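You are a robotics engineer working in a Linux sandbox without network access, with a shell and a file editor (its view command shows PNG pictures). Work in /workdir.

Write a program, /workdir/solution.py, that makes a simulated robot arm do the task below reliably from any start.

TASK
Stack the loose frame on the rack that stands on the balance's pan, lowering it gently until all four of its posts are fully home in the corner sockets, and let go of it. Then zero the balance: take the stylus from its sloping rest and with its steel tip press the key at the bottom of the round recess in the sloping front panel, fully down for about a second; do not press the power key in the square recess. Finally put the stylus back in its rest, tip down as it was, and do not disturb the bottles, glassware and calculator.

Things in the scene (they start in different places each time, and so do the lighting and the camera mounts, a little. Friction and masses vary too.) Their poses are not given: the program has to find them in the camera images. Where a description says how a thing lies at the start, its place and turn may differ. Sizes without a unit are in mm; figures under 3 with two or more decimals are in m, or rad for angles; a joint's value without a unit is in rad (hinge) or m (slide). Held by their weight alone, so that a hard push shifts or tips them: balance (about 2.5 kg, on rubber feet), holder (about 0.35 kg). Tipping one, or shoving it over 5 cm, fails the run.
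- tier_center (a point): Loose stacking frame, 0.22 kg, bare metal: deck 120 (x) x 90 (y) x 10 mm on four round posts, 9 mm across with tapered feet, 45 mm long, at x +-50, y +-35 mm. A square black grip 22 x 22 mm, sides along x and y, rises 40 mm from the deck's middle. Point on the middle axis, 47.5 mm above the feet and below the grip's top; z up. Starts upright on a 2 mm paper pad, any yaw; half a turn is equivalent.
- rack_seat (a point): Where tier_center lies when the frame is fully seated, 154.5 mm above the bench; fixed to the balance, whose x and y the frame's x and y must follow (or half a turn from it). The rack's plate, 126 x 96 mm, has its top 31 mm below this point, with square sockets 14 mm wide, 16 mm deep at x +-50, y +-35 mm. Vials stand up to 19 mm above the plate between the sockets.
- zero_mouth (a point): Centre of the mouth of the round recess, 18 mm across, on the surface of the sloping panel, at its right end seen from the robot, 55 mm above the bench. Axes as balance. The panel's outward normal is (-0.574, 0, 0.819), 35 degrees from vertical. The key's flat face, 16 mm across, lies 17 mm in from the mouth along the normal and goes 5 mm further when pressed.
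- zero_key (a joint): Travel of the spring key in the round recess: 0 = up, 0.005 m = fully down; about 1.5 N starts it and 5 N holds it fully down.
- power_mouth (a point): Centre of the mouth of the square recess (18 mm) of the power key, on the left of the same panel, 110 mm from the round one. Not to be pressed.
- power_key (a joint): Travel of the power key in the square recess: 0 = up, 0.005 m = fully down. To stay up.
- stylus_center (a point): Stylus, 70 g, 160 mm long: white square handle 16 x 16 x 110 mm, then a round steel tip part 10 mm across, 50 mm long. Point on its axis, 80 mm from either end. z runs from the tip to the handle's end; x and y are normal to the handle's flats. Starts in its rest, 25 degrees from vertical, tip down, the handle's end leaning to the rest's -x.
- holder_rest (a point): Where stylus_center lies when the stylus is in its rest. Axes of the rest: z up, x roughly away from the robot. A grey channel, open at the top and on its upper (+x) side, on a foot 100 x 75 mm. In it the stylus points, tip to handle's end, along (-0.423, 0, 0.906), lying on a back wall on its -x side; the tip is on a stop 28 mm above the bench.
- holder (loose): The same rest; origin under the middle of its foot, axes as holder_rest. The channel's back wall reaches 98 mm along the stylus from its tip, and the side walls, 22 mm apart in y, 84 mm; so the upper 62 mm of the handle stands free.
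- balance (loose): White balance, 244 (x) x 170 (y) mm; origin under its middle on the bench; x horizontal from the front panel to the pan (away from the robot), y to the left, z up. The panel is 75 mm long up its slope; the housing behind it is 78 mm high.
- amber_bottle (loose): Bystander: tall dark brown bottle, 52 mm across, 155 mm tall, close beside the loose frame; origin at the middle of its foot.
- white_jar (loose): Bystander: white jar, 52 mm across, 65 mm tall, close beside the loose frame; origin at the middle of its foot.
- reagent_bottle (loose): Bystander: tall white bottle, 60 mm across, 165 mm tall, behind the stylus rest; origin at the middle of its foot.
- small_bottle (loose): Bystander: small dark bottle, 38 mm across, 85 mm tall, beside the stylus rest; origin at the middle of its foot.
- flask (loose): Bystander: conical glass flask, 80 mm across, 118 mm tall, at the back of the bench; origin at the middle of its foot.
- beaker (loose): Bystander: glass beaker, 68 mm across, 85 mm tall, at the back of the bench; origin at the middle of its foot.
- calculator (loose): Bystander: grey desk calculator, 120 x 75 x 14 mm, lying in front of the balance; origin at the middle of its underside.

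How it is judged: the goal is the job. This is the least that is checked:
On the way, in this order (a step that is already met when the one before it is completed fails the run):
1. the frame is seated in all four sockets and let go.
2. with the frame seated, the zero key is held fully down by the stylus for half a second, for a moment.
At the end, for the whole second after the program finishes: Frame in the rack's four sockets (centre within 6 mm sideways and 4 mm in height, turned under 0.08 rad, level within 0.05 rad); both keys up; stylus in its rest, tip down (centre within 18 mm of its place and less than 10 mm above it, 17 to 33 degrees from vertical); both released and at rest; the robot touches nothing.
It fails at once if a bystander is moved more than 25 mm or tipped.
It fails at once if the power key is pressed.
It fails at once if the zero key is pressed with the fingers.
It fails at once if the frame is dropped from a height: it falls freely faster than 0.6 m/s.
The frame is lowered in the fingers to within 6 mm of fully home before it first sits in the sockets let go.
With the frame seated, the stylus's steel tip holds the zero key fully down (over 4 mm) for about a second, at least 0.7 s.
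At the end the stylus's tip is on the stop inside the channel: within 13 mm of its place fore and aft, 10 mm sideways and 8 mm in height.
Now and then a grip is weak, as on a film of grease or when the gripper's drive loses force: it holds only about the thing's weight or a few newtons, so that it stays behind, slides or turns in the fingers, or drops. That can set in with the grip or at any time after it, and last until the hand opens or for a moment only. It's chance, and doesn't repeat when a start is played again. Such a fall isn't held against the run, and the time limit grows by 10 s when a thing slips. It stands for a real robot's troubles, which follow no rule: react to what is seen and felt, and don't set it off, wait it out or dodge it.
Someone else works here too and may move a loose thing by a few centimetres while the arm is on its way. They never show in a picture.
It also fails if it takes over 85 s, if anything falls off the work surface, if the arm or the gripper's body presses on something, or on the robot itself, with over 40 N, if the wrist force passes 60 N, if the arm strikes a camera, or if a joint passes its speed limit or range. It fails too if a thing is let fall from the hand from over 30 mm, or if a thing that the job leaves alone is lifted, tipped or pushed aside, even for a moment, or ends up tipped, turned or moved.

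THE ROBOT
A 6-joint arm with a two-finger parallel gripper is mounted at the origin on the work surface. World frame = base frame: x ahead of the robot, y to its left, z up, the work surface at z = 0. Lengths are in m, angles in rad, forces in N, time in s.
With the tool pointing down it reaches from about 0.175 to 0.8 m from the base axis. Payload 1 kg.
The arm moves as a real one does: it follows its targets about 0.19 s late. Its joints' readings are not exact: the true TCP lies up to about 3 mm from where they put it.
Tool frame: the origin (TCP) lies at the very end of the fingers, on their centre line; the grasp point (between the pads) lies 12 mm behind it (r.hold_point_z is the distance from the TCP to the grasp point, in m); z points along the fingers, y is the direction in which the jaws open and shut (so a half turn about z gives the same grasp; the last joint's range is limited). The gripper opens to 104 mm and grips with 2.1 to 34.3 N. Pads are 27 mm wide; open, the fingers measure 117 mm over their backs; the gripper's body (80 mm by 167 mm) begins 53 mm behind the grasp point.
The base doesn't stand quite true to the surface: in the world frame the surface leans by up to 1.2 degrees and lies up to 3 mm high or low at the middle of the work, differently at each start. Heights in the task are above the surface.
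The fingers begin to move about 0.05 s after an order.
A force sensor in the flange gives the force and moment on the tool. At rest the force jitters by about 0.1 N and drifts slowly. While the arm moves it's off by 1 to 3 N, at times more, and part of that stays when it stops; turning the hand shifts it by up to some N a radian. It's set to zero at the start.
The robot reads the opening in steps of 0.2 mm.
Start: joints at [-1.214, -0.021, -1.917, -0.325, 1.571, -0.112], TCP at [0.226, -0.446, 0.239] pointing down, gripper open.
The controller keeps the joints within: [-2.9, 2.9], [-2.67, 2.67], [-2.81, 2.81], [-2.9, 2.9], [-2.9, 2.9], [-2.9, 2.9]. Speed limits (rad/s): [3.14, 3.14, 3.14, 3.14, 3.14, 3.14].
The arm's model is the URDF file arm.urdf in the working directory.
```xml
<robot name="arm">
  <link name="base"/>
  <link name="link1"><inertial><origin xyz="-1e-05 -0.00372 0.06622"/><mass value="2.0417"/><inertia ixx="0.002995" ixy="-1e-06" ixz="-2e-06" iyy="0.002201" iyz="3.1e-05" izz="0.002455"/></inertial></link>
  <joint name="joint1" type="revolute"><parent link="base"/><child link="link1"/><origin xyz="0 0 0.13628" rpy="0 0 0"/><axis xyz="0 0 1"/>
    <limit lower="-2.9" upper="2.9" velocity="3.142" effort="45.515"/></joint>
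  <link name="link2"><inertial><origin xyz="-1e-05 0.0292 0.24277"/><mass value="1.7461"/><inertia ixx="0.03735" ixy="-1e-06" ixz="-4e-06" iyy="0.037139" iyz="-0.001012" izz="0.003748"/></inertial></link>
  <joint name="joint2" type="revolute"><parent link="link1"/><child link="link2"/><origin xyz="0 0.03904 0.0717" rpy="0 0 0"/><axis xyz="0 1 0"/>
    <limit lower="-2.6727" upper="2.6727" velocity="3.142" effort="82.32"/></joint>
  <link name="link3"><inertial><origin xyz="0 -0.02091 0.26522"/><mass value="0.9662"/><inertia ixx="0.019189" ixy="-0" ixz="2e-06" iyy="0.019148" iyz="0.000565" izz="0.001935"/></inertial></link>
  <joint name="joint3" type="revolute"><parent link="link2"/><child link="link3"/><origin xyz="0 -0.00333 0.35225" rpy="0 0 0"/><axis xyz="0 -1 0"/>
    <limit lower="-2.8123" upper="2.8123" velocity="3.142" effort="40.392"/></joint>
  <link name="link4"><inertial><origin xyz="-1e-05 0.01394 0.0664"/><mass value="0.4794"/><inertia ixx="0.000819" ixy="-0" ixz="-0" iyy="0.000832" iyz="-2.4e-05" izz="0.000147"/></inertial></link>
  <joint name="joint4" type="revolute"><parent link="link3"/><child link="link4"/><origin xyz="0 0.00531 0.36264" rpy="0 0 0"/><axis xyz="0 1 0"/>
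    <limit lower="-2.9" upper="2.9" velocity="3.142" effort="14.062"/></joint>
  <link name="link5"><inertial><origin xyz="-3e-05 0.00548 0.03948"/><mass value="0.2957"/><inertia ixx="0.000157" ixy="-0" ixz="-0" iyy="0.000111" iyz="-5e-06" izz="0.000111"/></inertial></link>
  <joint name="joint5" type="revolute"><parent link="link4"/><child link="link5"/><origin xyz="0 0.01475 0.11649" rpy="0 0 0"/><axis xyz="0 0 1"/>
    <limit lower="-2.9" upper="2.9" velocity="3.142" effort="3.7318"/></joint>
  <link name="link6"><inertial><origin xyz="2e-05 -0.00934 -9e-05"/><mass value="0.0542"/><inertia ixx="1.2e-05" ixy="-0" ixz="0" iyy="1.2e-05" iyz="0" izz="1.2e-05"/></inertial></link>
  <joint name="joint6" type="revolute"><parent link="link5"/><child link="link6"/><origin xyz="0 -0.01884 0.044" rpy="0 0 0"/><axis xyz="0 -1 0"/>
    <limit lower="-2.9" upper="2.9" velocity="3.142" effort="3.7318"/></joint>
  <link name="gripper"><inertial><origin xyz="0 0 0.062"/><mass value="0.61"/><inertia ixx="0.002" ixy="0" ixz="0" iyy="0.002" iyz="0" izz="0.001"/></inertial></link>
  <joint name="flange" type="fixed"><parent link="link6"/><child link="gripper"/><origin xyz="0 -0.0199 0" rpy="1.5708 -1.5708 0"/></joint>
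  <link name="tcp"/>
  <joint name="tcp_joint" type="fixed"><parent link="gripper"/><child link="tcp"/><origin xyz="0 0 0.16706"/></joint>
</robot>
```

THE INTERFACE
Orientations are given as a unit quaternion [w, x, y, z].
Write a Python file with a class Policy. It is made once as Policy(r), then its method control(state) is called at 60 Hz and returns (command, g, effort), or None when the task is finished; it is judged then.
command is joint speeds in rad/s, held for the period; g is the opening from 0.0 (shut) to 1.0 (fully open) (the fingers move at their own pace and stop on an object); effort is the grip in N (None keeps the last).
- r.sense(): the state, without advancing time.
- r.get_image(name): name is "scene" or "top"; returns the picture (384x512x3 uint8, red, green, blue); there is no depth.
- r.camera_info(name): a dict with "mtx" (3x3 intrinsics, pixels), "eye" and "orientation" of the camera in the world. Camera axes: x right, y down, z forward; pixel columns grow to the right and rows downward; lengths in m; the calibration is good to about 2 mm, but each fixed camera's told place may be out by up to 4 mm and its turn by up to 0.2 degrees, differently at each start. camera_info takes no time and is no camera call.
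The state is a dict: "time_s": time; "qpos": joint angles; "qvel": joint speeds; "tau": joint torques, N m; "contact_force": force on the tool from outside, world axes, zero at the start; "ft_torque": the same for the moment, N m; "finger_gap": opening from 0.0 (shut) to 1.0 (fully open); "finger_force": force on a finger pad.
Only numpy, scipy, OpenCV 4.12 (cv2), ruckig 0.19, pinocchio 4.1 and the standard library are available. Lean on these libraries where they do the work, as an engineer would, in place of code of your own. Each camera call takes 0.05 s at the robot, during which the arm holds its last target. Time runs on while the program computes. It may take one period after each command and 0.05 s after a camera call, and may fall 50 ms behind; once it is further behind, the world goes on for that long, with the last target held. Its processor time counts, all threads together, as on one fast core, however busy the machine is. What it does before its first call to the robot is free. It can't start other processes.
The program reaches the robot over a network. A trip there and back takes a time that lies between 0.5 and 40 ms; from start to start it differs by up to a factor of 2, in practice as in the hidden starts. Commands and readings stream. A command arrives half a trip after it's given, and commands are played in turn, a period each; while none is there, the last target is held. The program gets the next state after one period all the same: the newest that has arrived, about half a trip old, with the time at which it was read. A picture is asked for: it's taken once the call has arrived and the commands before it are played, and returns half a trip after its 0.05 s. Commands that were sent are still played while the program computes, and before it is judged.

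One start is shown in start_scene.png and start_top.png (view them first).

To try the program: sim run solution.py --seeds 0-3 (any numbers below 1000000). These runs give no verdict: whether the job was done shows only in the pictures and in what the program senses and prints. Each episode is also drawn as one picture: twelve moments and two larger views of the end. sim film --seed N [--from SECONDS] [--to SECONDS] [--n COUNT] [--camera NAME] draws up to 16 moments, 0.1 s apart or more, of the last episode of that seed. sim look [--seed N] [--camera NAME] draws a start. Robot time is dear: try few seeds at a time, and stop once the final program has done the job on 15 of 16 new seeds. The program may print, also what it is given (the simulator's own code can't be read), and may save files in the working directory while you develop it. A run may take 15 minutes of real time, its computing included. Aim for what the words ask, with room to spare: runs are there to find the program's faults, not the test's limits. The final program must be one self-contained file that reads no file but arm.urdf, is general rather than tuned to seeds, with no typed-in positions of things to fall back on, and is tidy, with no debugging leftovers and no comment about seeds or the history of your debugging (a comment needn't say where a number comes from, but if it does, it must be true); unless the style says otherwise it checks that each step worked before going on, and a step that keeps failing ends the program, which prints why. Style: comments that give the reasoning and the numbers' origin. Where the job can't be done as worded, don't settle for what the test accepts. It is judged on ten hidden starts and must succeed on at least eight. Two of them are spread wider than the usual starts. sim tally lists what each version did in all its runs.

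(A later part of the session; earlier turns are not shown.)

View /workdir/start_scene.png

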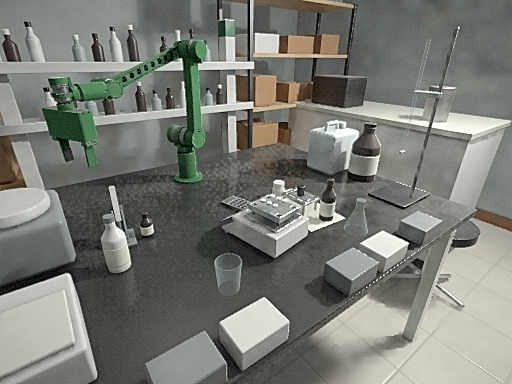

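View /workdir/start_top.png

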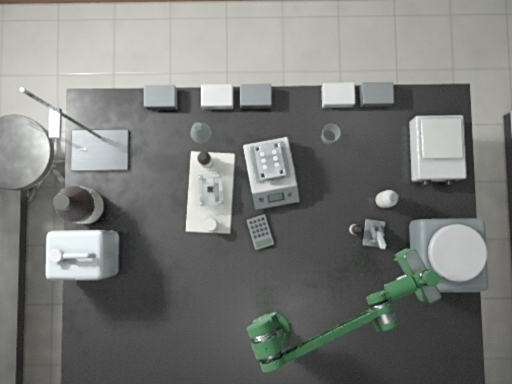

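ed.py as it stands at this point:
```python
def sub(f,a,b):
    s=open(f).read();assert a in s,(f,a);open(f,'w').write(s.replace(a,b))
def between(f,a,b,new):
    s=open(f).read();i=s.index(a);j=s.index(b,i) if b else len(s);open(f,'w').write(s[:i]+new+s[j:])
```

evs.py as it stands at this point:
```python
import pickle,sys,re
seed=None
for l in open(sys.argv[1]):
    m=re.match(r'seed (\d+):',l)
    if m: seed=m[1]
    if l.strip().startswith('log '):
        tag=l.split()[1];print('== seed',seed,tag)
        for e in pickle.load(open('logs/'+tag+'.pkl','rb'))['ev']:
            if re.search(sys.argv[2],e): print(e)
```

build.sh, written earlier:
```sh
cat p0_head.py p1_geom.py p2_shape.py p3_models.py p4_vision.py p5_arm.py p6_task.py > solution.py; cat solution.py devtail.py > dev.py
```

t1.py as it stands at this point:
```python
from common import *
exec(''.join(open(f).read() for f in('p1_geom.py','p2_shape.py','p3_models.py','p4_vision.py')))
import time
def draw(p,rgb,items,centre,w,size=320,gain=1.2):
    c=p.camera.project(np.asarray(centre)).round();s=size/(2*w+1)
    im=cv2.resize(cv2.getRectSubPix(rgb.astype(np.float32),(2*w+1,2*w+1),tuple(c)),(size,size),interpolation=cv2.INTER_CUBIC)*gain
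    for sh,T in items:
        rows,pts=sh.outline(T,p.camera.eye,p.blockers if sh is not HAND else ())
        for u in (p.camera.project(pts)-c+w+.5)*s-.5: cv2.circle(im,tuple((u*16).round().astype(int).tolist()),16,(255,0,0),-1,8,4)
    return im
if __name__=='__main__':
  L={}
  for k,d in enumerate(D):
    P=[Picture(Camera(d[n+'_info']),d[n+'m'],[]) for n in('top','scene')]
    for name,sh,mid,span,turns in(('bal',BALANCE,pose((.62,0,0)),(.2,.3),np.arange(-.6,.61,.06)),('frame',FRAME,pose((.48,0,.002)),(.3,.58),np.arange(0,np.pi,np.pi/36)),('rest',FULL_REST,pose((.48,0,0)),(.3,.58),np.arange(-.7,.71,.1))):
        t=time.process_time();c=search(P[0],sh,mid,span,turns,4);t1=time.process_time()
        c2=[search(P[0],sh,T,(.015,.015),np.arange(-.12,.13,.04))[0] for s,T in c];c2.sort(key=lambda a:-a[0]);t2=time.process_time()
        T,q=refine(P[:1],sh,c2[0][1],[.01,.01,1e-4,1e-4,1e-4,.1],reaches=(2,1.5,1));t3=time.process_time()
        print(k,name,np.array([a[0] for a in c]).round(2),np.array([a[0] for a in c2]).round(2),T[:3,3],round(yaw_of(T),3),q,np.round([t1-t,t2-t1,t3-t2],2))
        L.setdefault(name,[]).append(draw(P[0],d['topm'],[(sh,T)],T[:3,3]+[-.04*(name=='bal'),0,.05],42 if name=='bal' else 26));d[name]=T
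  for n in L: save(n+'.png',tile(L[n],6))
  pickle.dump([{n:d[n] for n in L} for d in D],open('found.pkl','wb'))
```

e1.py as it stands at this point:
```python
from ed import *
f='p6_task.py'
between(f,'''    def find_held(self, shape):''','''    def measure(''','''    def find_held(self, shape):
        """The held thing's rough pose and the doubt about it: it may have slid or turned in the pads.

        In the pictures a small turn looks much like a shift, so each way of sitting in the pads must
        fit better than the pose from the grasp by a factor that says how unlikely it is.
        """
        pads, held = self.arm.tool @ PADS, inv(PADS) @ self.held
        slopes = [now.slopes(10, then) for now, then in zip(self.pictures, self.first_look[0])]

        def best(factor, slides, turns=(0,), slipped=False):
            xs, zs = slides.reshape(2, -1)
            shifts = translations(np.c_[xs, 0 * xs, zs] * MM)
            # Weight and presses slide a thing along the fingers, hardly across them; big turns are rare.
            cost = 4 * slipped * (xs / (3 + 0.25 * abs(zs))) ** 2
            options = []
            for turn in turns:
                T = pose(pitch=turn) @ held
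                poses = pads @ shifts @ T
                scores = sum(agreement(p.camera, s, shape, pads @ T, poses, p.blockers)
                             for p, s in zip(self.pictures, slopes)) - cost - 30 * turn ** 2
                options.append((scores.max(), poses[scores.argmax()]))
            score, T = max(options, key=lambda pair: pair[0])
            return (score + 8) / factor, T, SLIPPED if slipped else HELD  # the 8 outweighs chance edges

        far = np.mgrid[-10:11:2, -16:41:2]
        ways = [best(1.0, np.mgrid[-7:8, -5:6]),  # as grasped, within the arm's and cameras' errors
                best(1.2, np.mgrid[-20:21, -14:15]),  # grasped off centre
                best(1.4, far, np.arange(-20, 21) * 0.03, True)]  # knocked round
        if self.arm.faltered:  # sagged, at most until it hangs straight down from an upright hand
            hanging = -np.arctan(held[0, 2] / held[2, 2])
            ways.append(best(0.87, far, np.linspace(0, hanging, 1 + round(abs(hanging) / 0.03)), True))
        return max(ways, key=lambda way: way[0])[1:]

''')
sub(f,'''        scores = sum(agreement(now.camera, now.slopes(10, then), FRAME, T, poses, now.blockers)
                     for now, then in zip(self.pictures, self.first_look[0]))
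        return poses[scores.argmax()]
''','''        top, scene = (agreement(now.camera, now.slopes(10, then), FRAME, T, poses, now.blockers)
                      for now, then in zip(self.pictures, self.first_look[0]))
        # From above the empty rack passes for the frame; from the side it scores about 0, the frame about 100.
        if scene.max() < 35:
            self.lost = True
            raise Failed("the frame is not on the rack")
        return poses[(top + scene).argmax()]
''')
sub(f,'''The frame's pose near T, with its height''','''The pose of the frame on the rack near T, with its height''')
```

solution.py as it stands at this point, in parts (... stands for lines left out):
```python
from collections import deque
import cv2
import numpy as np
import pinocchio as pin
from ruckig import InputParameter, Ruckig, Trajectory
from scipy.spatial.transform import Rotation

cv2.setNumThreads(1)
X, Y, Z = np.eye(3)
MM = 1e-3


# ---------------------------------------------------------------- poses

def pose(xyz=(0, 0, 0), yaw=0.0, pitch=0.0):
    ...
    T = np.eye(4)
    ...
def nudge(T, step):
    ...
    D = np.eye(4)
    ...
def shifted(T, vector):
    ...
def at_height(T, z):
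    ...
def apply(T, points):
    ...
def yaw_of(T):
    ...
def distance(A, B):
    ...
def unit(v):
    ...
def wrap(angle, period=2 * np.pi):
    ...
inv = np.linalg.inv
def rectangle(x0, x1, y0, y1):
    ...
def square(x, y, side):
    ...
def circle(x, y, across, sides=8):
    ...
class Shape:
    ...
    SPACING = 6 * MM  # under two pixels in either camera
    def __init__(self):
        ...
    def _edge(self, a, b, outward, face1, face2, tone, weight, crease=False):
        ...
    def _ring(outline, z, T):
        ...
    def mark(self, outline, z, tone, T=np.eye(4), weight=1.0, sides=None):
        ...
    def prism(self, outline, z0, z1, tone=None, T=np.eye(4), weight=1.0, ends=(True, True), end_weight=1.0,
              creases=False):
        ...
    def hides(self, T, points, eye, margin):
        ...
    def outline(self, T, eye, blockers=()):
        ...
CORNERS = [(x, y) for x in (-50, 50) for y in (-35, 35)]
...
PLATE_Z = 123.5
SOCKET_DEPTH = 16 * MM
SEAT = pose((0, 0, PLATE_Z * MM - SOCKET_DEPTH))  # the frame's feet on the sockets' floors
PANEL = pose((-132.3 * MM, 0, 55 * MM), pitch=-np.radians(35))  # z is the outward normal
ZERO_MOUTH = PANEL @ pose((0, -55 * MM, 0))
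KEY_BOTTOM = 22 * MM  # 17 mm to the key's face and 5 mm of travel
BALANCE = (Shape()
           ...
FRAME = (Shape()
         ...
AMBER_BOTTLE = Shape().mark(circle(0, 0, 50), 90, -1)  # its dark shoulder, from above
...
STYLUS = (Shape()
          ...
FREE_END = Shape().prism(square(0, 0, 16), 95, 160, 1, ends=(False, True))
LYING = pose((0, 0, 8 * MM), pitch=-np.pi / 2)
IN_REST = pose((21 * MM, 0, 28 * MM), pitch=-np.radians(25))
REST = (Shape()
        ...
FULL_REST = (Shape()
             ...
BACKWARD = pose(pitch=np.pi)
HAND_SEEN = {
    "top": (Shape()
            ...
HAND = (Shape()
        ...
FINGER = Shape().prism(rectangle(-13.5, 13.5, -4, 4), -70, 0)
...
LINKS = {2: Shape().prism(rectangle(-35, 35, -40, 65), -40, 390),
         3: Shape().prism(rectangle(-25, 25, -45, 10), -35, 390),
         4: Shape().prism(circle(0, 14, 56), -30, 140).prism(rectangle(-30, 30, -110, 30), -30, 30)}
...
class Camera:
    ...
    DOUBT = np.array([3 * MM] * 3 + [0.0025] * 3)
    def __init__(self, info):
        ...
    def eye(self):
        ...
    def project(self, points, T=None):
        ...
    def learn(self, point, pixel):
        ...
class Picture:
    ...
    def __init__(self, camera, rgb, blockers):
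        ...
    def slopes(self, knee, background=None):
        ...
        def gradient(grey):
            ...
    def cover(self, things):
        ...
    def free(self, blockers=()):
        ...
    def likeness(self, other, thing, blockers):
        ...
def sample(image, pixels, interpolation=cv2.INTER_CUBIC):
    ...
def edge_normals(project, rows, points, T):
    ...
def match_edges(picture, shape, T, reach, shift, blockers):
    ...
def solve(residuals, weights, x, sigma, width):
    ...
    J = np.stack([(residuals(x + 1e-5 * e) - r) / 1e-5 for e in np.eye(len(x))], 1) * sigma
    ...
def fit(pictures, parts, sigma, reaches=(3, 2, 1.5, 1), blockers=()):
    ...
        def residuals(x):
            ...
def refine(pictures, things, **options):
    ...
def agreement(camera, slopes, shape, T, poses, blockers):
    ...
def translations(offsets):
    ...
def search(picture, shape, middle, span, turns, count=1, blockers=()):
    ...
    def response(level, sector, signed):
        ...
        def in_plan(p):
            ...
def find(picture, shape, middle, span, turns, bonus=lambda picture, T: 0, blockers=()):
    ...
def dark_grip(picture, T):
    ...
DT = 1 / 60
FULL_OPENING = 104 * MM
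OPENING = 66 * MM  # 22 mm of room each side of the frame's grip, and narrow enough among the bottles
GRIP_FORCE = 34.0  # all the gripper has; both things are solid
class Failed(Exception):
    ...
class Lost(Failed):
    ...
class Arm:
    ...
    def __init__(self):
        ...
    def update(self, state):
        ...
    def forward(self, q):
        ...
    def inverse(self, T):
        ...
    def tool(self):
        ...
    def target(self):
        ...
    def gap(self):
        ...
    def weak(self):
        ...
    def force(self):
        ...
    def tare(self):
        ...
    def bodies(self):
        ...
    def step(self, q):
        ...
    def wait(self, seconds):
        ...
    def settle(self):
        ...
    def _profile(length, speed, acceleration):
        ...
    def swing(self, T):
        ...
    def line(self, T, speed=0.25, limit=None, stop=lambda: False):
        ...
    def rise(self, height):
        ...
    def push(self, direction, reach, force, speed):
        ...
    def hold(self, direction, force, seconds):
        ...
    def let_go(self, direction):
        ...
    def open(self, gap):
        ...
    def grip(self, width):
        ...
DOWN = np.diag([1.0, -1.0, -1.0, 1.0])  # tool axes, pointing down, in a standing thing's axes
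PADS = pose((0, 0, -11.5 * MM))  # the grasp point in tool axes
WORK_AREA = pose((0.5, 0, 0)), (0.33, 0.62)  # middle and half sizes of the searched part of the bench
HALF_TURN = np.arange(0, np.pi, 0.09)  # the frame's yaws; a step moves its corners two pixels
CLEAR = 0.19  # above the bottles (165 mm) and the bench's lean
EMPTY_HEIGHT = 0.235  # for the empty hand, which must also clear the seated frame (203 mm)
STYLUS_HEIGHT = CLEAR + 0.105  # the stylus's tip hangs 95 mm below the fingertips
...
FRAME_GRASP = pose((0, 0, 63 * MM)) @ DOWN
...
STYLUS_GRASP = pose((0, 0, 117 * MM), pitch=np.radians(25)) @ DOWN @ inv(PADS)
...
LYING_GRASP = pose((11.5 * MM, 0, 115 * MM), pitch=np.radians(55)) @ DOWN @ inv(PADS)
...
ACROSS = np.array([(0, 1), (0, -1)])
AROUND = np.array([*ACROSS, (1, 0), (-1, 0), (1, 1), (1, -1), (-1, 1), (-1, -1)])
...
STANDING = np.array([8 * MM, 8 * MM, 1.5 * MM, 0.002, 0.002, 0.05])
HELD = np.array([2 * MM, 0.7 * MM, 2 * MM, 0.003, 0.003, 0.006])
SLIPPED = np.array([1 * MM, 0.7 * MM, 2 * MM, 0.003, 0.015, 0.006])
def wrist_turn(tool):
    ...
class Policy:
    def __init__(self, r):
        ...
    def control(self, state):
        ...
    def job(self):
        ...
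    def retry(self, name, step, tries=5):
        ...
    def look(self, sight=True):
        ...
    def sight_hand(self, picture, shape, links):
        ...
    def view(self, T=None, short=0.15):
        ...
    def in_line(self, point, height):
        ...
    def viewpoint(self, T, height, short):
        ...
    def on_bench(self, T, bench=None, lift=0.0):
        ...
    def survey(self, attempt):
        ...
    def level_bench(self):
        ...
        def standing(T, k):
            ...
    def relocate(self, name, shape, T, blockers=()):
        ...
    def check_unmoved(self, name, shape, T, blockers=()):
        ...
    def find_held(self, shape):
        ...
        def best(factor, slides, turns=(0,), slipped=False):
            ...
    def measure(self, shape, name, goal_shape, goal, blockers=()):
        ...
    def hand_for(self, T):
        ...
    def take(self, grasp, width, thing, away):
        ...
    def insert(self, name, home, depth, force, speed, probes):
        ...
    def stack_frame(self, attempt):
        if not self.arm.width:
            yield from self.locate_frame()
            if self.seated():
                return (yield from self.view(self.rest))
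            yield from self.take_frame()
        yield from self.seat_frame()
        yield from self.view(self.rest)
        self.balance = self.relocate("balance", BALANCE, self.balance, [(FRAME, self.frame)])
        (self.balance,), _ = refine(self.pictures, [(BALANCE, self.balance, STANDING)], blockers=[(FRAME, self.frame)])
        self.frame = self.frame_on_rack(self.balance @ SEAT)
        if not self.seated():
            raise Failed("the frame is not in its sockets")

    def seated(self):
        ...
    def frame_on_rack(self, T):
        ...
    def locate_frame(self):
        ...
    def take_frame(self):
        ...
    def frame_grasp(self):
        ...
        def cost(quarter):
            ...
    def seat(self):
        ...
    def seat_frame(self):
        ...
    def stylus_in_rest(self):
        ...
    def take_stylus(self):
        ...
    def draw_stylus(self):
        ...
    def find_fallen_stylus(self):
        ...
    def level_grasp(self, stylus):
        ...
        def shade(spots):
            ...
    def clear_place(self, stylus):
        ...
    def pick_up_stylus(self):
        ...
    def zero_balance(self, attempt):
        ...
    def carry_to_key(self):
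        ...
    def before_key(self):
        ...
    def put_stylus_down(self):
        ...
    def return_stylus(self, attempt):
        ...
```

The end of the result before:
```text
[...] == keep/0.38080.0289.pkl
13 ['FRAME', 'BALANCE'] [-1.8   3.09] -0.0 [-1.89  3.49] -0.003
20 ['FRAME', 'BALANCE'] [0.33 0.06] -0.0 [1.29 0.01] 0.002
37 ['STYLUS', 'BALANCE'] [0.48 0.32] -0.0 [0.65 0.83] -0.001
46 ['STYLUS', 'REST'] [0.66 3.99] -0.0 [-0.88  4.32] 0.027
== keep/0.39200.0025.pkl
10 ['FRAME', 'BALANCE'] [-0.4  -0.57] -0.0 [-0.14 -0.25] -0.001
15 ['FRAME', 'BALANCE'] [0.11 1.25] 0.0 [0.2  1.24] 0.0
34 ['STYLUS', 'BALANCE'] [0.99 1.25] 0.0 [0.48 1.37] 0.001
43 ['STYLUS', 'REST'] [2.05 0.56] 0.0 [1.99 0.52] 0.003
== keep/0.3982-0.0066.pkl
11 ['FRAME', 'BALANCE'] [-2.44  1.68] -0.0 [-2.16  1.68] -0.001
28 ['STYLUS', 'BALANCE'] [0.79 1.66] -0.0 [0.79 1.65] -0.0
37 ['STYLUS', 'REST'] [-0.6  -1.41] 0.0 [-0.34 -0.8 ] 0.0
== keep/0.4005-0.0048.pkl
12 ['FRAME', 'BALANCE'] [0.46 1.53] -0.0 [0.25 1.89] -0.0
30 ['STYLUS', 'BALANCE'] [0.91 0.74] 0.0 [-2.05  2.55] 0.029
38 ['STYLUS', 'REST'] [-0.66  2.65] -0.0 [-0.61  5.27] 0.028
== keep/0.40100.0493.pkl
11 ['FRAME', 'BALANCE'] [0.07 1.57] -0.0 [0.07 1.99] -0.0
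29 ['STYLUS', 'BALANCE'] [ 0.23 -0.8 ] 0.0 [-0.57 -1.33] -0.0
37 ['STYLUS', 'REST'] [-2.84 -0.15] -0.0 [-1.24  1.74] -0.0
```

```bash
cd /workdir && cat > p0_head.py <<'E'
"""Stack the frame on the balance's rack, zero the balance with the stylus, put the stylus back.

Seeing: things are found by matching models of their edges to the two cameras' pictures. Cameras
and arm are each out by a few mm, which is more than the sockets (2.5 mm a side) allow. So the
cameras are corrected from sightings of the hand, and before each insertion the held thing and
its goal are measured in the same pictures.

Touching: an insertion creeps, gives way to side forces and ends on a force. The depth reached
then tells the opening's floor from its rim.

Troubles: a last look before closing in shows whether someone has moved the goal; the pads' force
and the fingers' gap show a weak or a lost grip. A step that fails is tried again from a fresh
look, and after five failures the program stops and prints why.
"""
E
python3 - <<'E'
from ed import *
sub('p1_geom.py','X, Y, Z = np.eye(3)','Z = np.array([0.0, 0.0, 1.0])')
E
sh build.sh; awk 'length>120{print FILENAME": "FNR": "length}' solution.py; python3 -m pyflakes solution.py 2>&1 | head; python3 - <<'E'
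import re,ast
s=open('/workdir/solution.py').read();t=ast.parse(s)
names=[n.name for n in ast.walk(t) if isinstance(n,(ast.FunctionDef,ast.ClassDef))]+[n.id for n in ast.walk(t) if isinstance(n,ast.Name) and isinstance(n.ctx,ast.Store)]+[n.attr for n in ast.walk(t) if isinstance(n,ast.Attribute) and isinstance(n.ctx,ast.Store)]+[n.arg for n in ast.walk(t) if isinstance(n,ast.arg)]
print([n for n in set(names) if len(re.findall(r'\b'+n+r'\b',s))<2])
print(re.findall(r'.*\b[XY]\b.*',s))
for f in ast.walk(t):
    if isinstance(f,ast.FunctionDef):
        used={n.id for n in ast.walk(f) if isinstance(n,ast.Name) and isinstance(n.ctx,ast.Load)}
        u=[a.arg for a in f.args.args if a.arg not in used]+[n.id for n in ast.walk(f) if isinstance(n,ast.Name) and isinstance(n.ctx,ast.Store) and n.id not in used and n.id!='_']
        if u:print(f.name,u)
E
grep -n -i -E 'seed|debug|todo' solution.py; grep -n "short=\|short)" solution.py; sed -n 1,30p solution.py; cat audit.py
```

```text
['Policy', 'target_position', 'max_velocity', 'max_acceleration', 'control', 'max_jerk']
[]
survey ['attempt']
stack_frame ['attempt']
803:    def view(self, T=None, short=0.15):
808:        yield from arm.swing(self.parking if T is None else self.viewpoint(T, EMPTY_HEIGHT, short))
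818:    def viewpoint(self, T, height, short):
967:            yield from arm.line(shifted(arm.target, (depth + 7 * MM - short) * out), 0.06)
"""Stack the frame on the balance's rack, zero the balance with the stylus, put the stylus back.

Seeing: things are found by matching models of their edges to the two cameras' pictures. Cameras
and arm are each out by a few mm, which is more than the sockets (2.5 mm a side) allow. So the
cameras are corrected from sightings of the hand, and before each insertion the held thing and
its goal are measured in the same pictures.

Touching: an insertion creeps, gives way to side forces and ends on a force. The depth reached
then tells the opening's floor from its rim.

Troubles: a last look before closing in shows whether someone has moved the goal; the pads' force
and the fingers' gap show a weak or a lost grip. A step that fails is tried again from a fresh
look, and after five failures the program stops and prints why.
"""
from collections import deque

import cv2
import numpy as np
import pinocchio as pin
from ruckig import InputParameter, Ruckig, Trajectory
from scipy.spatial.transform import Rotation

cv2.setNumThreads(1)
Z = np.array([0.0, 0.0, 1.0])
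MM = 1e-3


# ---------------------------------------------------------------- poses

def pose(xyz=(0, 0, 0), yaw=0.0, pitch=0.0):
from lk import *
import re
dif=[];ends=[]
for fn in sys.argv[1:]:
  for l in open(fn):
    m=re.match(r'seed (\d+):',l)
    if m: seed=m[1]
    if l.strip().startswith('log '):
        L=pickle.load(open('logs/'+l.split()[1]+'.pkl','rb'));a,b=(L['looks'][k]['im']['top'][90:290,120:420].astype(float).mean(2) for k in(0,-1))
        im=np.dstack([a,b,b]);cv2.putText(im,seed,(3,15),0,.5,(255,255,0));dif.append(cv2.resize(im,None,fx=1.25,fy=1.25))
        lk=L['looks'][-1];P=pics(L,-1)
        for T,z,w in((lk['balance'],.14,26),(lk['rest'],.09,30)): ends.append(draw(P[1],lk['im']['scene'],[],apply(T,[0,0,z]),w,190)*1.2)
        ev=[e.split() for e in L['ev']];th=[float(e[0]) for e in ev if e[1:3]==['>','hold']]
        if th:
            out=(lk['balance']@ZERO_MOUTH)[:3,2];tk=[(st['time_s'],A.forward(st['qpos'])[:3,3]@-out,(st['contact_force']-z)@out) for st,q,z,o in L['ticks'] if th[-1]-1<st['time_s']<th[-1]+2];tk=np.array(tk)
            bot=np.median(tk[(tk[:,0]>th[-1]+.2)&(tk[:,0]<th[-1]+.8),1]);i=(tk[:,1]>bot-1e-3)&(tk[:,2]>4.3);touch=tk[np.argmax(np.convolve(tk[:,2],np.ones(3)/3,'same')>1.3),1]
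            zs=[A.forward(st['qpos'])[2,3] for st,*_ in L['ticks']]
            print(seed,'key down %.2f s'%(i.sum()/60),'travel %.1f'%((bot-touch)*1e3),'F %.1f'%tk[i,2].mean(),'minq3 %.2f'%min(q[2] for _,q,_,_ in L['ticks']))
save('a.png',tile(dif,5));save('b.png',tile(ends,10))
```

```bash
cd /workdir && python3 - <<'E'
from ed import *
sub('p6_task.py','def view(self, T=None, short=0.15):','def view(self, T=None):')
sub('p6_task.py','self.viewpoint(T, EMPTY_HEIGHT, short))','self.viewpoint(T, EMPTY_HEIGHT, 0.15))')
sub('p0_head.py','why.\n"""\n','why.\n"""\n\n')
E
grep -n "self.view(" p6_task.py | grep , ; sh build.sh; md5sum solution.py; sim run solution.py --seeds 100-107 > f1.txt 2>&1; cat f1.txt
```

```text
b4f02b22d9f804e83aa616a71ee49db4  solution.py
seed 100: ran (47.8 s, 1.76 s of it while the program computed)
  peaks (forces smoothed over 0.04 s; joint_speed as a share of its limit): {'wrist_N': 9.47, 'joint_speed': 0.38}
  printed:
    Done: frame seated, balance zeroed, stylus in its rest.
seed 101: ran (49.4 s, 1.79 s of it while the program computed)
  peaks (forces smoothed over 0.04 s; joint_speed as a share of its limit): {'wrist_N': 9.95, 'joint_speed': 0.37}
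  printed:
    24.2 s: the grip is weak; setting the thing down to take it again
    Done: frame seated, balance zeroed, stylus in its rest.
seed 102: ran (52.86 s, 2.18 s of it while the program computed)
  peaks (forces smoothed over 0.04 s; joint_speed as a share of its limit): {'wrist_N': 10.16, 'joint_speed': 0.69}; upsets: ['balance was moved 26 mm at 11.9 s']
  printed:
    13.0 s, stacking the frame: the balance seems to have been moved
    Done: frame seated, balance zeroed, stylus in its rest.
seed 103: ran (49.45 s, 1.75 s of it while the program computed)
  peaks (forces smoothed over 0.04 s; joint_speed as a share of its limit): {'wrist_N': 11.03, 'joint_speed': 0.69}; upsets: ['balance was moved 18 mm at 2.5 s']
  printed:
    Done: frame seated, balance zeroed, stylus in its rest.
seed 104: ran (49.57 s, 1.72 s of it while the program computed)
  peaks (forces smoothed over 0.04 s; joint_speed as a share of its limit): {'wrist_N': 9.5, 'joint_speed': 0.69}
  printed:
    Done: frame seated, balance zeroed, stylus in its rest.
seed 105: ran (55.93 s, 2.12 s of it while the program computed)
  peaks (forces smoothed over 0.04 s; joint_speed as a share of its limit): {'wrist_N': 10.24, 'joint_speed': 0.36}; upsets: ['balance was moved 29 mm at 13.2 s']
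  printed:
    15.4 s, stacking the frame: the frame stopped 17 mm short
    Done: frame seated, balance zeroed, stylus in its rest.
seed 106: ran (48.72 s, 1.72 s of it while the program computed)
  peaks (forces smoothed over 0.04 s; joint_speed as a share of its limit): {'wrist_N': 10.83, 'joint_speed': 0.36}
  printed:
    Done: frame seated, balance zeroed, stylus in its rest.
seed 107: ran (48.59 s, 1.8 s of it while the program computed)
  peaks (forces smoothed over 0.04 s; joint_speed as a share of its limit): {'wrist_N': 9.55, 'joint_speed': 0.65}
  printed:
    Done: frame seated, balance zeroed, stylus in its rest.
seed 100 drawn, picture: /workdir/pics/film_91_100.png
seed 101 drawn, picture: /workdir/pics/film_91_101.png
seed 102 drawn, picture: /workdir/pics/film_91_102.png
seed 103 drawn, picture: /workdir/pics/film_91_103.png
seed 104 drawn, picture: /workdir/pics/film_91_104.png
seed 105 drawn, picture: /workdir/pics/film_91_105.png
seed 106 drawn, picture: /workdir/pics/film_91_106.png
seed 107 drawn, picture: /workdir/pics/film_91_107.png
8 run
```

```bash
cd /workdir && sim run solution.py --seeds 108-115 > f2.txt 2>&1; grep -v drawn f2.txt; grep drawn f2.txt | head -1
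```

```text
seed 108: ran (51.94 s, 2.23 s of it while the program computed)
  peaks (forces smoothed over 0.04 s; joint_speed as a share of its limit): {'wrist_N': 12.58, 'joint_speed': 0.35}; upsets: ['balance was moved 27 mm at 11.7 s']
  printed:
    12.8 s, stacking the frame: the balance seems to have been moved
    Done: frame seated, balance zeroed, stylus in its rest.
seed 109: ran (48.24 s, 1.86 s of it while the program computed)
  peaks (forces smoothed over 0.04 s; joint_speed as a share of its limit): {'wrist_N': 9.55, 'joint_speed': 0.55}
  printed:
    Done: frame seated, balance zeroed, stylus in its rest.
seed 110: ran (49.83 s, 1.9 s of it while the program computed)
  peaks (forces smoothed over 0.04 s; joint_speed as a share of its limit): {'wrist_N': 9.7, 'joint_speed': 0.61}
  printed:
    Done: frame seated, balance zeroed, stylus in its rest.
seed 111: ran (48.6 s, 1.88 s of it while the program computed)
  peaks (forces smoothed over 0.04 s; joint_speed as a share of its limit): {'wrist_N': 10.43, 'joint_speed': 0.49}
  printed:
    Done: frame seated, balance zeroed, stylus in its rest.
seed 112: ran (71.41 s, 2.67 s of it while the program computed)
  peaks (forces smoothed over 0.04 s; joint_speed as a share of its limit): {'wrist_N': 12.87, 'joint_speed': 0.52}
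  printed:
    17.6 s, stacking the frame: the frame stopped 8 mm short
    29.5 s, stacking the frame: the hand met something on its way
    49.2 s, stacking the frame: the hand met something on its way
    58.4 s, stacking the frame: the frame stopped 9 mm short
    70.1 s, stacking the frame: the hand met something on its way
    Stopped: stacking the frame failed 5 times, the last time because the hand met something on its way
seed 113: ran (49.4 s, 1.82 s of it while the program computed)
  peaks (forces smoothed over 0.04 s; joint_speed as a share of its limit): {'wrist_N': 9.79, 'joint_speed': 0.7}
  printed:
    Done: frame seated, balance zeroed, stylus in its rest.
seed 114: ran (48.83 s, 1.73 s of it while the program computed)
  peaks (forces smoothed over 0.04 s; joint_speed as a share of its limit): {'wrist_N': 9.74, 'joint_speed': 0.36}
  printed:
    Done: frame seated, balance zeroed, stylus in its rest.
seed 115: ran (48.81 s, 1.75 s of it while the program computed)
  peaks (forces smoothed over 0.04 s; joint_speed as a share of its limit): {'wrist_N': 9.6, 'joint_speed': 0.67}
  printed:
    Done: frame seated, balance zeroed, stylus in its rest.
8 run
seed 108 drawn, picture: /workdir/pics/film_99_108.png
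```

```bash
cd /workdir && rm -f logs/*; sim run dev.py --seeds 112 > o112.txt 2>&1; cat o112.txt; python3 evs.py o112.txt '.' | cut -c1-210 | head -60
```

View /workdir/pics/film_99_112.png

```text
seed 112: ran (49.57 s, 1.72 s of it while the program computed)
  peaks (forces smoothed over 0.04 s; joint_speed as a share of its limit): {'wrist_N': 8.53, 'joint_speed': 0.51}
  printed:
    Done: frame seated, balance zeroed, stylus in its rest.
    log 0.31810.0174
seed 112 drawn, picture: /workdir/pics/film_100_112.png
1 run
== seed 112 0.31810.0174
0.36   sight [-1.0956 -0.2988] [-0.0451 -0.0112]
0.36   sight [-0.9437 -0.5243] [-0.0384 -0.023 ]
0.36 look 0
0.36 find 0.6526 [ 710.   39.    0.    0.    0. -195.] moved [210.  39.]
0.36 find 0.6304 [ 398. -255.    0.    0.   -0.  205.] moved [-102. -255.]
0.36 find 0.6656 [ 413.  336.    0.    0.   -0. 2205.] moved [-87. 336.]
0.36 fit BALANCE [ 711.6   35.6   -0.5   -5.7  -10.7 -210.4] q[0.96 0.78] FULL_REST [ 398.3 -255.4   -1.2   -9.7   -7.3  223.6] q[0.88 0.69]
3.54   sight [-0.2979  0.2979] [-0.0796  0.0513]
3.54   sight [ 0.5534 -0.2372] [ 0.1384 -0.0594]
3.54 look 1
3.54 fit BALANCE [ 711.3   34.5   -0.3   -5.5  -11.3 -211.1] q[0.96 0.78] FULL_REST [ 398.2 -256.1   -1.1   -9.7   -7.9  222.7] q[0.87 0.69]
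3.54 find 0.613 [ 416.   336.    -3.6   -3.4   12.1 2160. ] moved [3. 0.]
3.54 fit FRAME [ 415.3  334.6   -3.5   -3.7   12.  2178.6] q[0.61]
5.22 look 2
5.22   like 0.9818
5.22   like 0.9846
7.28 > grip
7.66 < grip None tool [ 413.9  336.1   59.6 3129.1   -4.1  610.8] F [0.3733 0.7608 0.37  ] gap 21.9048 33.9995
11.18   sight [ 0.7962 -1.0947] [ 0.2769 -0.393 ]
11.18   sight [0.     0.4643] [0.0516 0.156 ]
11.18 look 3
11.18 fit BALANCE [ 709.7   36.3   -0.7   -5.8  -10.7 -209.5] q[0.97 0.77] FULL_REST [ 396.7 -255.2   -1.3   -9.8   -7.2  225.8] q[0.88 0.69]
11.18 rough [-0.  0. -3.  0.  0.  0.] 
11.18 find 0.6157 [ 710.    39.    -0.8   -6.   -10.6 -194.9] moved [0. 0.]
11.18 fit FRAME [ 439.5   82.2  188.3   -1.2    0.2 2949.8] q[0.83 0.74] BALANCE [ 709.4   36.8   -1.5   -6.4  -10.8 -209.8] q[0.97 0.78]
11.18 held [-0.   0.5 -1.8  0.   0.1 -0.3]
13.56 look 4
13.56   like 0.9979
13.56   like 0.9713
14.71 > push
17.64 < push True tool [ 708.7   40.3  171.3 3126.     6.8 1363.5] F [-0.7837 -0.0674  4.1529] gap 21.9048 34.0005
17.64 short frame 0.5102
21.05   sight [-0.      0.0992] [ 0.0774 -0.0744]
21.05   sight [-0.7335  0.0917] [-0.3948  0.0925]
21.05 look 5
21.05 find 0.3776 [ 709.4   36.8   -0.7   -5.8  -10.7 -209.8] moved [0. 0.]
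21.05 fit BALANCE [ 710.1   36.4   -1.2   -6.1  -10.5 -212.4] q[0.96 0.65]
21.05 onrack [-2.4  1.5 -2.   0.  -0.   0. ]
21.05 find 0.5963 [ 398.  -252.    -1.3   -9.6   -7.4  205.1] moved [0. 3.]
21.05 fit REST [ 397.8 -252.4   -0.6   -9.8   -7.3  220.8] q[0.86 0.46]
21.05 fit FULL_REST [ 397.2 -254.7   -1.2   -9.6   -7.8  225.4] q[0.87 0.7 ]
22.69 look 6
22.69   like 0.9894
22.69   like 0.9891
24.52 > grip
24.93 < grip None tool [ 368.1 -260.3  121.1 3131.2   -6.8  225.5] F [ 0.1969 -0.3408  0.491 ] gap 15.8095 33.9995
29.18   sight [-0.8596 -0.4776] [-0.4846 -0.284 ]
29.18   sight [0.0919 0.8274] [-0.0348  0.5024]
29.18 look 7
29.18 rough [ 0.  0. -0.  0.  0.  0.] 
29.18 find 0.3557 [ 710.1   36.4   -0.7   -5.8  -10.7 -212.4] moved [0. 0.]
29.18 fit STYLUS [ 529.1   19.3  110.    -8.8 -621.9 -207.8] q[0.83 0.7 ] BALANCE [ 709.3   36.1   -0.8   -6.1  -10.5 -212.1] q[0.96 0.68]
29.18 held [ 0.2 -0.   0.  -0.  -0.   0. ]
31.02 > push
33.80 < push True tool [ 515.5   22.3  119.6 3132.5 -186.3 -209.8] F [-5.2712  0.367   4.9904] gap 15.8095 34.0045
33.80 short stylus's tip 0.7371
33.80 > hold
34.65 < hold True tool [ 515.6   22.5  119.6 3130.3 -186.8 -208.6] F [-5.8297  0.4118  5.4894] gap 15.8095 34.0052
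38.35   sight [-0.3106 -0.4142] [-0.2801 -0.2977]
```

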